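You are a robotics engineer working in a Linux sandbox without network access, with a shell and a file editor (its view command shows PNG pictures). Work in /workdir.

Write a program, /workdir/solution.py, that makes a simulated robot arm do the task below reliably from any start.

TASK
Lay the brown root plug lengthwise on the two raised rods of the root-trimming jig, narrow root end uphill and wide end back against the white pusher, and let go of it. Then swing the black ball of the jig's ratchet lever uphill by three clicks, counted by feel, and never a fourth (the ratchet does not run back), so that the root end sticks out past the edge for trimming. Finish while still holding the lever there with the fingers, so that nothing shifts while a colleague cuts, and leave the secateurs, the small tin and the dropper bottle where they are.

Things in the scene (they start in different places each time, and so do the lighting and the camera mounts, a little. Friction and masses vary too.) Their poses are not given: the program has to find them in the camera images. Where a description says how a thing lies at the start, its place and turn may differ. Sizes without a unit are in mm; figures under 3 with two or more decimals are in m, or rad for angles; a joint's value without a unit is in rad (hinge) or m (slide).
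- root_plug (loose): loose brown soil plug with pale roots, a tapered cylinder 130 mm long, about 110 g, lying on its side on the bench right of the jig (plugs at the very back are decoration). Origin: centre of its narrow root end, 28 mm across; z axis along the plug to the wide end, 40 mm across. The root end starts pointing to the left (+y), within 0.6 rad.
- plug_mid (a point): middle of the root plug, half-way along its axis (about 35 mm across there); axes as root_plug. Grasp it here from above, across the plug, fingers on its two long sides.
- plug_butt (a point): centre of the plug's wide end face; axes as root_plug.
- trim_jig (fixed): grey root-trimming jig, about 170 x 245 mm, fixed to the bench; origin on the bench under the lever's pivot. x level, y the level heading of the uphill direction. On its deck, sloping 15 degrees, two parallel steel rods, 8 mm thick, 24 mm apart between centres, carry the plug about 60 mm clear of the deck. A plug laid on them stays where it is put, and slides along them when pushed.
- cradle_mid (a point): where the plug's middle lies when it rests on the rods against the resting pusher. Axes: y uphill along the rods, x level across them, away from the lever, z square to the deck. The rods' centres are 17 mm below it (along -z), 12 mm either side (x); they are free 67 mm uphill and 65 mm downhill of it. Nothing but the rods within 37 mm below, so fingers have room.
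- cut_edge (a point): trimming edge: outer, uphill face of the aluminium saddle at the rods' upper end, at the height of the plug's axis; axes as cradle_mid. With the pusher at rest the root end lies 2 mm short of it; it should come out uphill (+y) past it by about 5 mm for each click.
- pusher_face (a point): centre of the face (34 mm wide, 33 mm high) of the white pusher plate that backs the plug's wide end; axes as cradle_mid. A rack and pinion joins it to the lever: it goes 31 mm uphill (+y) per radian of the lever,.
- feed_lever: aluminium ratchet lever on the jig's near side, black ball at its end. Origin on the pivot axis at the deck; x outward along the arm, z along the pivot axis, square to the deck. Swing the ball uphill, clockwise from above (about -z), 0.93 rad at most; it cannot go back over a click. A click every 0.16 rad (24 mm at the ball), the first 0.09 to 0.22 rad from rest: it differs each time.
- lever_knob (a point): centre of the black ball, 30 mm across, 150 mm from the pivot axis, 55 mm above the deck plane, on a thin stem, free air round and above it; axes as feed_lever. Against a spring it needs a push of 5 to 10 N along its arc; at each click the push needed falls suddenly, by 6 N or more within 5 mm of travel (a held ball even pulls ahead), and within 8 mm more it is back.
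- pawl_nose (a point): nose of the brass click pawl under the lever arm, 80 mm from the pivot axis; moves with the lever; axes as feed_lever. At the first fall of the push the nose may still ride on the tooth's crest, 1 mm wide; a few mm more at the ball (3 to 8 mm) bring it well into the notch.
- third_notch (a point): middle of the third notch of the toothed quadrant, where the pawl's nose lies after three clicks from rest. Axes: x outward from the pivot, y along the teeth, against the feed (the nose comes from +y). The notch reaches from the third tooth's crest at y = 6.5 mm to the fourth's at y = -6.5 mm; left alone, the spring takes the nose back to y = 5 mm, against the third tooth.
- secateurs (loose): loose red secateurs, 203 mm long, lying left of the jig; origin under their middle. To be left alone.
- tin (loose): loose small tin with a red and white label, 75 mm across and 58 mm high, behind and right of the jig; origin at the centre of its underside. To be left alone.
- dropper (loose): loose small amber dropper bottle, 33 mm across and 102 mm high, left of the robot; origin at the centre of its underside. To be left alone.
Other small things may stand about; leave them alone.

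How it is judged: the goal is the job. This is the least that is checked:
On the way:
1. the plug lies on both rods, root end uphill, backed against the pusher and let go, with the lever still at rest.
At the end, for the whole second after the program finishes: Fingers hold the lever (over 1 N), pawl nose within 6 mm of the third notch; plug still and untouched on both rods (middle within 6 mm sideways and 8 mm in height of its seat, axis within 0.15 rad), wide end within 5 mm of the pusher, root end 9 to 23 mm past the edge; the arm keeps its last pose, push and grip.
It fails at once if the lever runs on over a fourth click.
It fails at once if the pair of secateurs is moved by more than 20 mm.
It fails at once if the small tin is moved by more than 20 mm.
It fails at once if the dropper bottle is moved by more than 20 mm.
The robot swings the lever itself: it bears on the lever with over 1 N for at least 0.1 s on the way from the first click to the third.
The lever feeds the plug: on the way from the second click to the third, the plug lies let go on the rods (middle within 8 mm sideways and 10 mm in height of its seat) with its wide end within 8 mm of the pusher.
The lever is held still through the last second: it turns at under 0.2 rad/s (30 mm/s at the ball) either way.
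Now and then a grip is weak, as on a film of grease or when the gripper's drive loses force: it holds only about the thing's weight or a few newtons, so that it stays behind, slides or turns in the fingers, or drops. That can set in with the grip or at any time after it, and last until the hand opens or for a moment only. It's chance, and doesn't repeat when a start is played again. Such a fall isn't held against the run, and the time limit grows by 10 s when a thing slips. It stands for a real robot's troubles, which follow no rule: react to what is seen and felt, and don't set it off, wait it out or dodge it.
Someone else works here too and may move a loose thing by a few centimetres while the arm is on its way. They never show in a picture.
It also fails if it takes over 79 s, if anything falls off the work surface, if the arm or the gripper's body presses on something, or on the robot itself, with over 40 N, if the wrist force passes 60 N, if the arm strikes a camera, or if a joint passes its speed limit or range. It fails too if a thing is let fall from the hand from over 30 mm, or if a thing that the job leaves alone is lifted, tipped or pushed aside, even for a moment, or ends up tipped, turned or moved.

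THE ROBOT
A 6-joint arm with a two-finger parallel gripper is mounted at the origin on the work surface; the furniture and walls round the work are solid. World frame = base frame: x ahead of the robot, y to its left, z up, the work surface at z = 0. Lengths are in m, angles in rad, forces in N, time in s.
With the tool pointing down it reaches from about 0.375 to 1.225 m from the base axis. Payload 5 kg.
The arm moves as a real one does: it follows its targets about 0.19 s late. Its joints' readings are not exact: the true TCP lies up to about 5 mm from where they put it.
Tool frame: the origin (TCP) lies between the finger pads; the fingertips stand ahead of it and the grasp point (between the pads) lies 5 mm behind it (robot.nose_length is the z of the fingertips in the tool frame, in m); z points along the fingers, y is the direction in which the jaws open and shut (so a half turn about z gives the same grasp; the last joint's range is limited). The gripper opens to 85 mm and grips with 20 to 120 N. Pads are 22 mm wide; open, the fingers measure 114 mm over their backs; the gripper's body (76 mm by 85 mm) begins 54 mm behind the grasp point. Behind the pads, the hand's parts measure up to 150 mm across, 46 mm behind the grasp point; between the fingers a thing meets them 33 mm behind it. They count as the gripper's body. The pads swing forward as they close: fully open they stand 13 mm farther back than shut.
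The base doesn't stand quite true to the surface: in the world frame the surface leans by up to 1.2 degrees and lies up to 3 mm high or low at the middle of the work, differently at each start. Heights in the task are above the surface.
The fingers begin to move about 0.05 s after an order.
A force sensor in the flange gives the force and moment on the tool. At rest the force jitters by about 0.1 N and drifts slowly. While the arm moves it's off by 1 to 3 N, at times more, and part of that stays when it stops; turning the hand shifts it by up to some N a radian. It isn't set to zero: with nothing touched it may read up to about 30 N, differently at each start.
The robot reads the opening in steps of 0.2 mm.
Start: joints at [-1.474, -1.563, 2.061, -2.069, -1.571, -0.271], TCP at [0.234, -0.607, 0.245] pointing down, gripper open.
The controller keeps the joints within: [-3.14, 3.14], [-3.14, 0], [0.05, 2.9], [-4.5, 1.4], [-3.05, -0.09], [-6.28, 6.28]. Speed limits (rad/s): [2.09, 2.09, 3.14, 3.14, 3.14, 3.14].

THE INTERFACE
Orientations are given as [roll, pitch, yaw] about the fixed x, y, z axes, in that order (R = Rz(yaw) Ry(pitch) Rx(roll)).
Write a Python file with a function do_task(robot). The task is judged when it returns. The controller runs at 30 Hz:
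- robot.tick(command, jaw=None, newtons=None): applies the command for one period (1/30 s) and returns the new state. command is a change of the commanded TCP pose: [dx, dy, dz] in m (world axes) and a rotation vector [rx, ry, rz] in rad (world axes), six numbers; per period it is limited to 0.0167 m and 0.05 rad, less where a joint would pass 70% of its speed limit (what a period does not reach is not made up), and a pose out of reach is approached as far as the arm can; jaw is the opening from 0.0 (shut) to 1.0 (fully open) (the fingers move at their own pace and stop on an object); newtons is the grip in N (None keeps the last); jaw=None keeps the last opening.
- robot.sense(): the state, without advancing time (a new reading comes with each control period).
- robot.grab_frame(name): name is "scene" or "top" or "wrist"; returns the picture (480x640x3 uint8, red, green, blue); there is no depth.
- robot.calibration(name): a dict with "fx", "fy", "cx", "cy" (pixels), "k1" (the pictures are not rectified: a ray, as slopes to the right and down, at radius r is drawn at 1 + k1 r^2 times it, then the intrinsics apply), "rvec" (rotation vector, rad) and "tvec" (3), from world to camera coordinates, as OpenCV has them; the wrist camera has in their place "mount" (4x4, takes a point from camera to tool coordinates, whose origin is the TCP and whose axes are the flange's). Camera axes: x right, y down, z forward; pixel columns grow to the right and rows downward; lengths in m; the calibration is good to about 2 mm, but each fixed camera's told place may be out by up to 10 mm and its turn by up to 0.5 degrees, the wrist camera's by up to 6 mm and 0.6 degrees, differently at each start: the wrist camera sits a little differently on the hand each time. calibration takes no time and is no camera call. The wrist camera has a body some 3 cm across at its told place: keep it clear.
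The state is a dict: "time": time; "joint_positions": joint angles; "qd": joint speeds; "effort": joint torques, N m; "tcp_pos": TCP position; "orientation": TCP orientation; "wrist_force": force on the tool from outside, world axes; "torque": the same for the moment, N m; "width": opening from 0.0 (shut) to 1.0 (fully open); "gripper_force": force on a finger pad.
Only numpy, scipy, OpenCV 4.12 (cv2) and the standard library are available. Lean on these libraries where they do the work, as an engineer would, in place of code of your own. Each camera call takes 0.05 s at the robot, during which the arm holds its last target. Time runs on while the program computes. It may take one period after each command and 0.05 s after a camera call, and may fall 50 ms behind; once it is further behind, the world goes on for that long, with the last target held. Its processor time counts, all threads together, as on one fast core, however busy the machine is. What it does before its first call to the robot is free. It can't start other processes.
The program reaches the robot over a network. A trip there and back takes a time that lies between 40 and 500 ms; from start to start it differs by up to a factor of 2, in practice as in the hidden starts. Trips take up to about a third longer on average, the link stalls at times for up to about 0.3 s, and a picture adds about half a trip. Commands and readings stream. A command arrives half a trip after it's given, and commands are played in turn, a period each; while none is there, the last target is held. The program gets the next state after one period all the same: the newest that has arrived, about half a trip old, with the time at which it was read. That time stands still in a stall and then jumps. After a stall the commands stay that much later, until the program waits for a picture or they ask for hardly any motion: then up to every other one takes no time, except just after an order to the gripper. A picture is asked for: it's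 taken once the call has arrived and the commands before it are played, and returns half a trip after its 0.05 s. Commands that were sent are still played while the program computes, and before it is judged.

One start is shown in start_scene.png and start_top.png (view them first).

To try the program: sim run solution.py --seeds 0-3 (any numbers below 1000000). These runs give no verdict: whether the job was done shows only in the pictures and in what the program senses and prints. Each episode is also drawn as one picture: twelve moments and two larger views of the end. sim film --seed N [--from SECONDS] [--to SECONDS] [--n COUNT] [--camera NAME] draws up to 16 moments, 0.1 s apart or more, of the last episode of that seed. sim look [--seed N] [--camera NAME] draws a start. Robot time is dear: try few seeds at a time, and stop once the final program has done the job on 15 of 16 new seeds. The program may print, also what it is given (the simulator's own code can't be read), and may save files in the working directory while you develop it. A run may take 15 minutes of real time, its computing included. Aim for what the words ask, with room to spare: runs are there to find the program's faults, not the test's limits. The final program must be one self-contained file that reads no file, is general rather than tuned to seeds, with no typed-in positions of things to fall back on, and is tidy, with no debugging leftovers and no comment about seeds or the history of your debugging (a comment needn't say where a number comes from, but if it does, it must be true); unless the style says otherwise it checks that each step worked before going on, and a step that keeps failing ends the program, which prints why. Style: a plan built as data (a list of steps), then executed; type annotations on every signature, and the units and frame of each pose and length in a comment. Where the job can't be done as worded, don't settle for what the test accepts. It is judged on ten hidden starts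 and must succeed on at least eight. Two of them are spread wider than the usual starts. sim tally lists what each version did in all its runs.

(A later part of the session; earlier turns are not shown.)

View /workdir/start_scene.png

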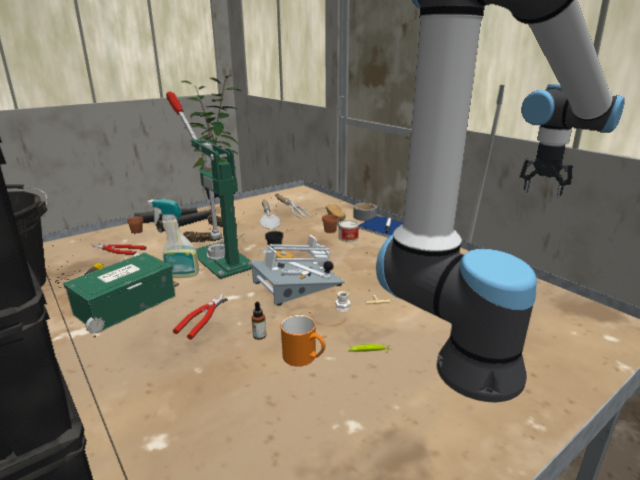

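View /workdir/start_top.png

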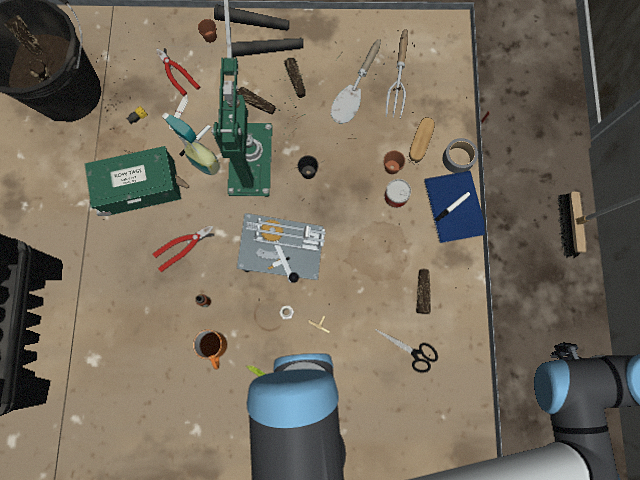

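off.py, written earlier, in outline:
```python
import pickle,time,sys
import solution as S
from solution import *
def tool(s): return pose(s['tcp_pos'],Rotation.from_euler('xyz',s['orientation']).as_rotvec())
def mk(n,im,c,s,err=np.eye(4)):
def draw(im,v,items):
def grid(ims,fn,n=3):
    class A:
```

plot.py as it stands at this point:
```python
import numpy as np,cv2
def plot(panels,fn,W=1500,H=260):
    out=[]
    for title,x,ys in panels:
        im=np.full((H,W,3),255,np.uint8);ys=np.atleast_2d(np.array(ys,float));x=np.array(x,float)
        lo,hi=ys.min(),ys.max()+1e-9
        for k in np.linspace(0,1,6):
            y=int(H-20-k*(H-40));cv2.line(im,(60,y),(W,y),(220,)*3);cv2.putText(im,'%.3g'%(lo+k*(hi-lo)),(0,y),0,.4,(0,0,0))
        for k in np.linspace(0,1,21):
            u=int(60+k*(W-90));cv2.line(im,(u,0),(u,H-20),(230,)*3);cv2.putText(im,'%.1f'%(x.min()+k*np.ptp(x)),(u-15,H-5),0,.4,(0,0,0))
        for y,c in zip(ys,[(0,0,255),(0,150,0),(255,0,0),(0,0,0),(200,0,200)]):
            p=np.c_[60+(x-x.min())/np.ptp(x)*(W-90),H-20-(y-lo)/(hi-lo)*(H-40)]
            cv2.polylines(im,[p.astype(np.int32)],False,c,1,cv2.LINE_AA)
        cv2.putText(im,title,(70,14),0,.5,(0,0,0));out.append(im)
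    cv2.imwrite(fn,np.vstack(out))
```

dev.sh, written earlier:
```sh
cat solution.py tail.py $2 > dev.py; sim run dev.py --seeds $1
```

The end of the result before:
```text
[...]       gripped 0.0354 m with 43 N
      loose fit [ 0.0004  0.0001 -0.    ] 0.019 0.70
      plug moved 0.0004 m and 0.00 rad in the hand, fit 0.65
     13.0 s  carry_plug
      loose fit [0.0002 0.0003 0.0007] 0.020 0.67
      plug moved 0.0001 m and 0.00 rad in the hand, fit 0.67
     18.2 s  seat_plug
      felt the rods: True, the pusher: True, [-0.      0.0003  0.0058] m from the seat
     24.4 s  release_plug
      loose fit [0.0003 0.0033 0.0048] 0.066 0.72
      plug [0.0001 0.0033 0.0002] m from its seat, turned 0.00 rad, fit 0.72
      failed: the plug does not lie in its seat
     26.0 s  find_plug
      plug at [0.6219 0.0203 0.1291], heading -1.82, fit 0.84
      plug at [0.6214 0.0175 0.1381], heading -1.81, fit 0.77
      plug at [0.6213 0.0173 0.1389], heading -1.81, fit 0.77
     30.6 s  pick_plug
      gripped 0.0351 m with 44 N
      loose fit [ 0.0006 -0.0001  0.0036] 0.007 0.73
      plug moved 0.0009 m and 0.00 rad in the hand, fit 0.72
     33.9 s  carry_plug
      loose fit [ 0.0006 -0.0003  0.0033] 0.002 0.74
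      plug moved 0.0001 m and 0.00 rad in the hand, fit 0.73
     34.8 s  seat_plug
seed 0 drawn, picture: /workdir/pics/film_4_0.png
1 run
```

```bash
cd /workdir; sim film --seed 0 --from 17 --to 35.7 --n 16 --camera wrist; sim film --seed 0 --from 19 --to 26 --n 2 --camera scene
```

View /workdir/pics/part_2_0.png

View /workdir/pics/film_4_0.png

```text
picture: /workdir/pics/part_2_0.png
picture: /workdir/pics/part_3_0.png
```

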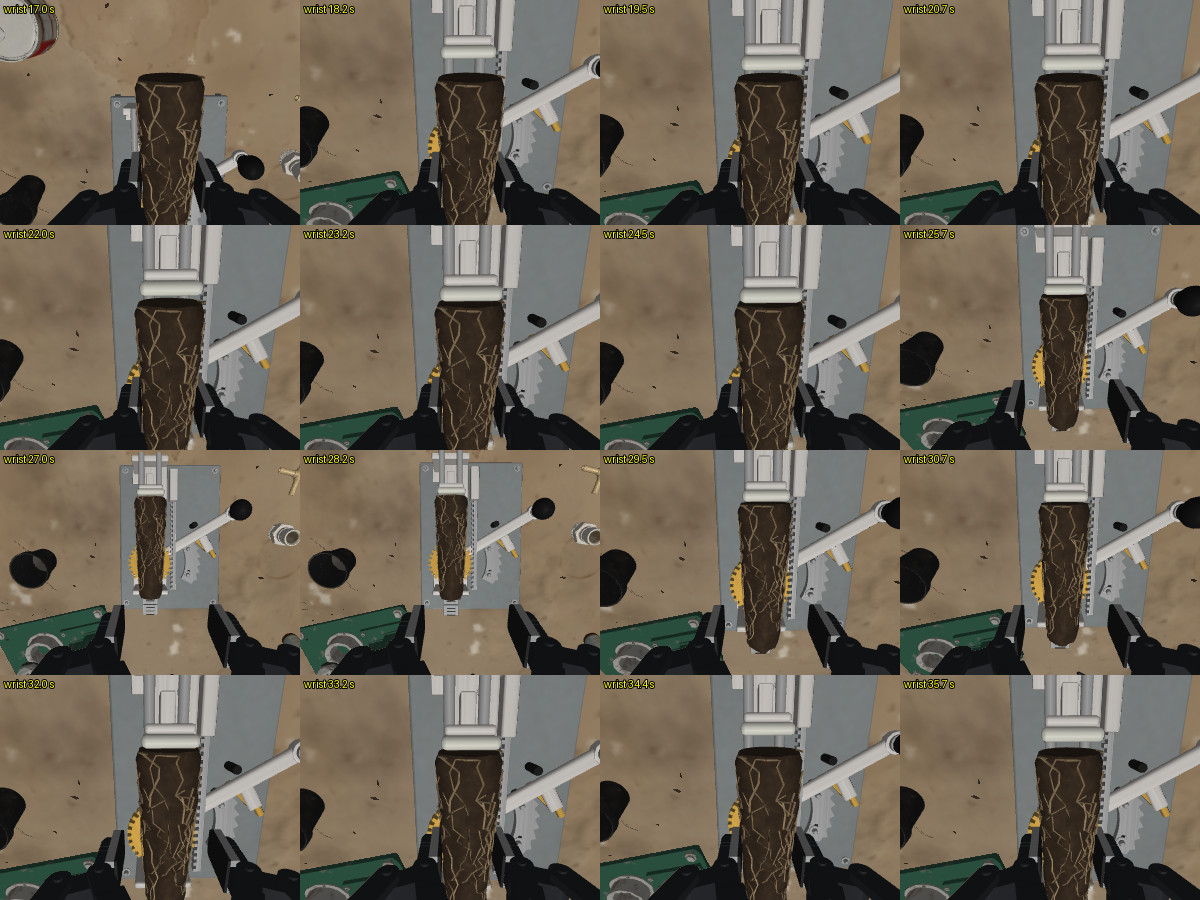

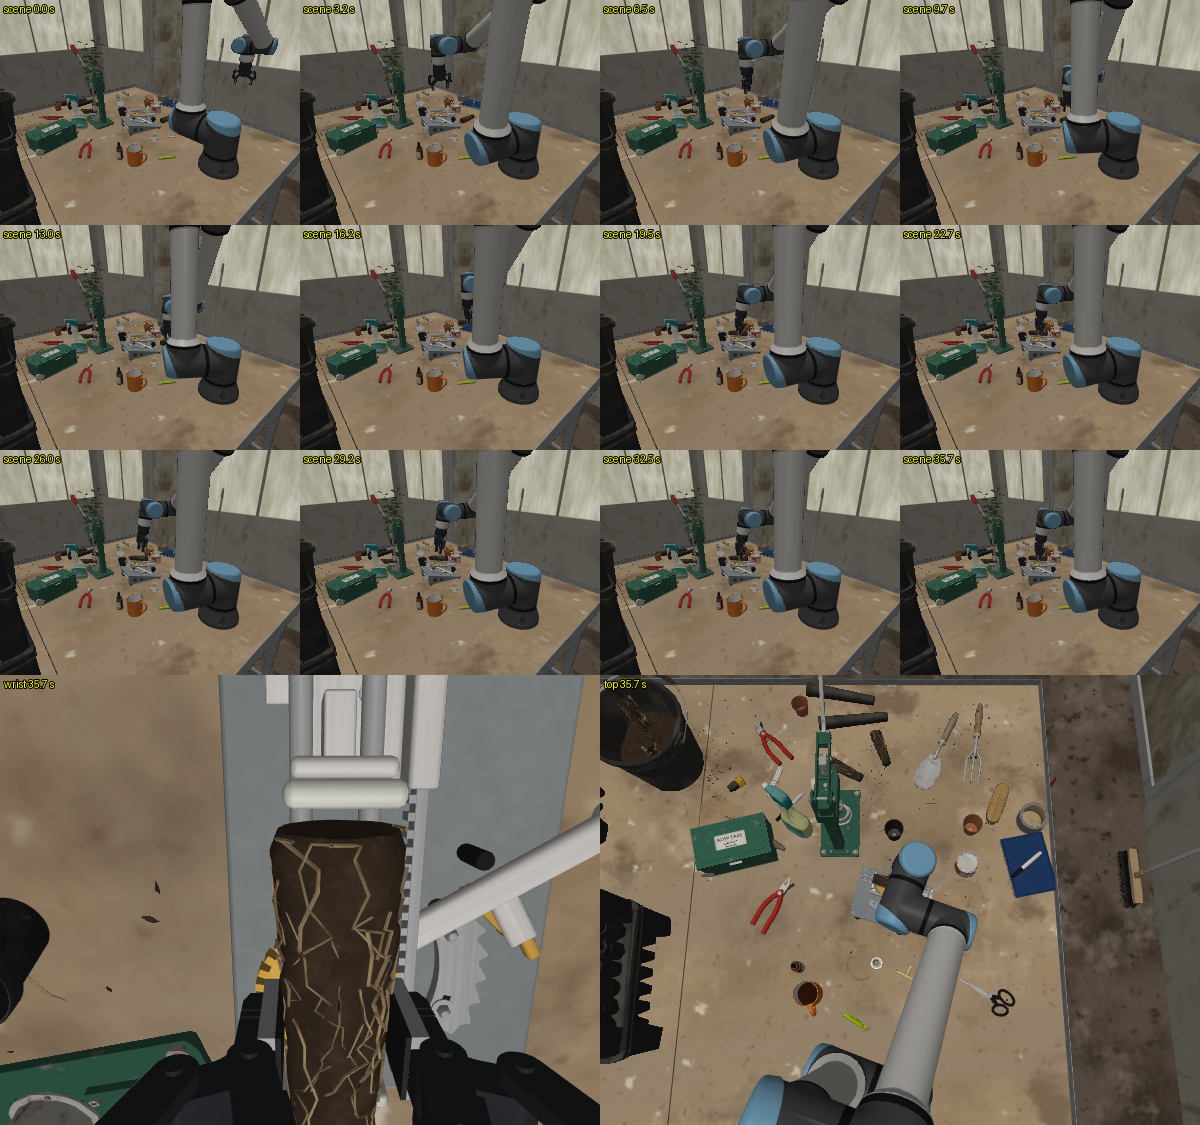

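```bash
cd /workdir; cat > rods.py <<'E'
from off import *
o,l=pickle.load(open('data/p1.pkl','rb'))
idx=(4,7,8,9)
d,r,e=fit_jig([mk(*o[i]) for i in idx],pose((.64,.06,.054),(0,0,-.25))@pose(turn=(SLOPE,0,0)))
V={i:mk(*o[i],e) for i in (4,5,6,7,8,9)}
# rectify the rods' plane at several heights and compare mean cross profiles between views
from plot import plot
pan=[]
for z in (.060,.065):
    ys=[]
    xs=np.arange(-.025,.025,.0002)
    for i,v in V.items():
        P=np.array([[x,y,z] for x in xs for y in np.linspace(-.018,-.012,12)])
        p=v.project(apply(np.linalg.inv(v.camera)@d,P)).astype(np.float32).reshape(len(xs),-1,2)
        g=cv2.remap(v.cues['grey'],p,None,cv2.INTER_LINEAR).mean(1); 
        c=np.where(np.diff(np.sign(g)))[0]
        cam=apply(np.linalg.inv(d),v.camera[:3,3])
        print(z,i,cam,(xs[c]*1000+.1).round(1))
def tri(dd):
    f=least_squares(lambda X:np.concatenate([V[i].project(apply(np.linalg.inv(V[i].camera)@d,X[None]))[0]-((np.array(uv)+.5)/2.5-.5) for i,uv in dd.items()]),[0,0,0.06]);print(f.x*1000,f.fun.round(1))
tri({9:(1020,246),6:(1085,720),8:(511,347),4:(651,762)})
tri({9:(1148,279),6:(1043,826),8:(536,216),4:(543,738)})
tri({9:(778,950),6:(248,415),8:(1366,506)})
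tri({9:(868,968),6:(232,513),8:(1403,410)})
print('pusher top ridge');tri({9:(884,915),6:(385,588),8:(1257,458),4:(738,115),7:(741,243)})
E
python3 rods.py
```

```text
  outline on edges: deck [0.92 0.94 0.88 0.83], ball [0.97 0.97 0.86 0.83]
0.06 4 [-0.0107 -0.0178  0.3553] [-15.7  -8.1   8.5  16.1]
0.06 5 [-0.0136 -0.0202  0.3055] [-15.7  -8.1   8.5  16.3]
0.06 6 [-0.1016  0.0246  0.3134] [-15.3  -7.1   8.7]
0.06 7 [ 0.0149 -0.1196  0.3715] [-15.9  -8.1  -0.7   3.3   8.3  16.1]
0.06 8 [0.0358 0.0674 0.3011] [-19.1 -16.3  -8.1   8.3  16.1]
0.06 9 [-0.0541  0.114   0.2883] [-22.3 -18.1 -17.9 -15.5  -7.5   8.1]
0.065 4 [-0.0107 -0.0178  0.3553] [-15.7  -8.1   8.3  15.7]
0.065 5 [-0.0136 -0.0202  0.3055] [-15.7  -8.1   8.1  15.7  24.5]
0.065 6 [-0.1016  0.0246  0.3134] [-17.1  -8.9   6.5]
0.065 7 [ 0.0149 -0.1196  0.3715] [-15.3  -7.7  -3.9   6.5   8.3  16.1]
0.065 8 [0.0358 0.0674 0.3011] [-17.3 -16.1  -7.3   8.9  16.5  20.9  21.5]
0.065 9 [-0.0541  0.114   0.2883] [-17.5 -16.5  -8.5  -0.9   1.1   4.7]
[-11.9698  43.4077  61.953 ] [-0.5 -1.5 -1.8  1.   0.3  0.5 -0.   0.4]
[12.3402 43.4447 62.4231] [-0.  -0.7 -1.4  0.3  0.1 -0.3  0.8  0.9]
[ -11.1704 -155.0367   60.4596] [ 0.1  1.1 -1.  -0.3 -1.9 -0.5]
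[  12.9942 -154.7527   61.0301] [-0.3  1.5 -0.8 -0.3 -2.  -0.8]
pusher top ridge
[  0.3583 -92.2085  97.1095] [-0.6 -1.2 -1.5  1.3 -0.9  0.8 -0.2 -0.  -0.1 -0.4]
```

```bash
cd /workdir; cat > x1.py <<'E'
def seat_plug(job):
    arm = job.arm
    up, uphill = job.deck[:3, 2], job.deck[:3, 1]
    arm.move(over_seat(job, 0.005, 0.012), 0.06)
    on_rods = arm.touch(-up, 0.014, speed=0.003)
    arm.move(shifted(arm.target, 0.0012 * up))
    at_pusher = arm.touch(-uphill, 0.008, speed=0.003)
    arm.move(shifted(arm.target, -0.001 * up))
    print(on_rods,at_pusher,apply(np.linalg.inv(job.deck), (arm.target @ job.held)[:3, 3]) - PLUG_SEAT[:3, 3])
def side(job):
    arm=job.arm
    arm.open(PLUG_OPENING)
    arm.move(shifted(arm.target, 0.06 * job.deck[:3, 2]));arm.look()
    c=(job.deck@PLUG_SEAT)[:3,3]
    for yaw,tilt in ((-3.14,-0.5),(-1.57,0),(0,0)):
        t=facing_down((0,0,0),heading(job.deck)+yaw)@pose(turn=(0,tilt,0))
        arm.travel(shifted(t,c-apply(t@arm.mount,(0,-.02,.27))));arm.look()
def dump(job):
    r=job.arm.robot
    pickle.dump(dict(log=r.log,pics=r.pics,deck=job.deck,rest=job.rest,mount=job.arm.mount),open('data/x1.pkl','wb'))
PLAN[5]=Step(seat_plug,find_plug);PLAN[6]=Step(side,find_plug);PLAN.insert(7,Step(dump,dump))
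E
sh dev.sh 0 x1.py
```

```text
seed 0: ran (46.03 s, 0.74 s of it while the program computed)
  peaks (forces smoothed over 0.04 s; joint_speed as a share of its limit): {'wrist_N': 16.23, 'joint_speed': 0.51}
  printed:
      0.0 s  survey
      jig at [0.64 0.06], heading -0.31, match 0.47
      plug at [ 0.5406 -0.178   0.017 ], heading 1.66, fit 0.99
      0.0 s  measure_jig
      outline on edges: deck [0.88 0.86], ball [0.9  0.96]
      pivot at [0.6317 0.0604 0.0607], lever at -0.537, camera off by [-0.0035 -0.0046  0.0021]
      5.3 s  find_plug
      plug at [ 0.5394 -0.1776  0.0203], heading 1.67, fit 0.84
      plug at [ 0.5397 -0.1773  0.0207], heading 1.67, fit 0.69
     10.0 s  pick_plug
      gripped 0.0354 m with 43 N
      loose fit [ 0.0004  0.0001 -0.    ] 0.018 0.70
      plug moved 0.0004 m and 0.00 rad in the hand, fit 0.66
     13.0 s  carry_plug
      loose fit [0.0002 0.0003 0.0008] 0.024 0.67
      plug moved 0.0001 m and 0.00 rad in the hand, fit 0.67
     18.2 s  seat_plug
    True True [1.11022302e-16 4.19096720e-04 6.50026282e-03]
     25.6 s  side
     33.9 s  dump
     33.9 s  grasp_ball
      ball off by [-0.0079 -0.0004 -0.0002], fit 0.99
      gripped 0.0277 m with 39 N, force [-3.5 -5.6  3.5]
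     37.7 s  swing_lever
      click 1 at 0.116 rad
      click 2 at 0.278 rad
      click 3 at 0.441 rad
     43.5 s  hold_lever
      gripped 0.0275 m with 40 N
     44.5 s  done: the lever is held in its third notch
    log 008163
seed 0 drawn, picture: /workdir/pics/film_5_0.png
1 run
```

```bash
cd /workdir; cat > an.py <<'E'
from off import *
from plot import plot
def load(k):
    D=pickle.load(open('data/r%s.pkl'%k,'rb'));L=D['log'];deck=D['deck'];inv=np.linalg.inv(deck)
    t=np.array([x[3]['time'] for x in L]);T=[tool(x[3]) for x in L]
    P=np.array([(inv@a)[:3,3] for a in T]);F=np.array([a[:3,:3].T@x[3]['wrist_force'] for a,x in zip(T,L)])
    C=apply(inv,L[0][3]['tcp_pos']+np.cumsum([x[0][:3] for x in L],0))
    W=np.array([x[3]['width']*85 for x in L]);G=np.array([x[3]['gripper_force'] for x in L])
    return D,t,P,F,C,W,G
if __name__=='__main__':
    D,t,P,F,C,W,G=load(sys.argv[1]);a,b,c,d=map(float,sys.argv[2:6])
    m=(t>a)&(t<b);n=(t>c)&(t<d)
    ang=lambda P:(np.arctan2(P[:,1],-P[:,0])-D['rest'])*150
    plot([('seat F tool',t[m],(F[m]-F[m][0]).T),('y,z meas; cmd',t[m],np.c_[P[m,1:],C[m,1:]].T*1000-np.array([[-22,77,-22,77]]).T),
     ('lever F tool',t[n],(F[n]-F[n][0]).T),('Fy vs travel mm',ang(P[n]),(F[n]-F[n][0])[:,1]),('meas, cmd',t[n],[ang(P[n]),ang(C[n])]),('w, grip',t[n],[W[n],G[n]])],'pics/z.png')
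E
python3 an.py 008163 19 26 36.9 45; cat > t1.py <<'E'
from off import *
D=pickle.load(open('data/r008163.pkl','rb'));deck=D['deck'];pics=D['pics']
e=np.linalg.inv(pics[1][2]['mount'])@D['mount']
V=[mk(*p,e) for p in pics]
seat=deck@PLUG_SEAT
idx=[7,8,9,10]
x,sh=fit_outlines([(V[i],PLUG) for i in idx],lambda x:[np.linalg.inv(V[i].camera)@seat@pose(x[:3],(0,*x[3:])) for i in idx],(.01,.01,.01,.1,.1),(20,10,5,4))
p=seat@pose(x[:3],(0,*x[3:]));print(x,sh,np.linalg.inv(deck)@p)
grid([cv2.resize(draw(pics[i][1],V[i],[(PLUG,p),(DECK,deck)]),None,fx=1.4,fy=1.4) for i in idx+[11,12]],'pics/z2.png',2)
E
python3 t1.py
```

View /workdir/pics/z.png

View /workdir/pics/z2.png

```text
[-0.002  -0.0004 -0.0047 -0.0196  0.0006] [0.6785 0.6643 0.7863 0.6328] [[-0.0006 -1.      0.      0.0004]
 [-0.9993  0.0006 -0.0374 -0.0197]
 [ 0.0374 -0.     -0.9993  0.0816]
 [ 0.      0.      0.      1.    ]]
```

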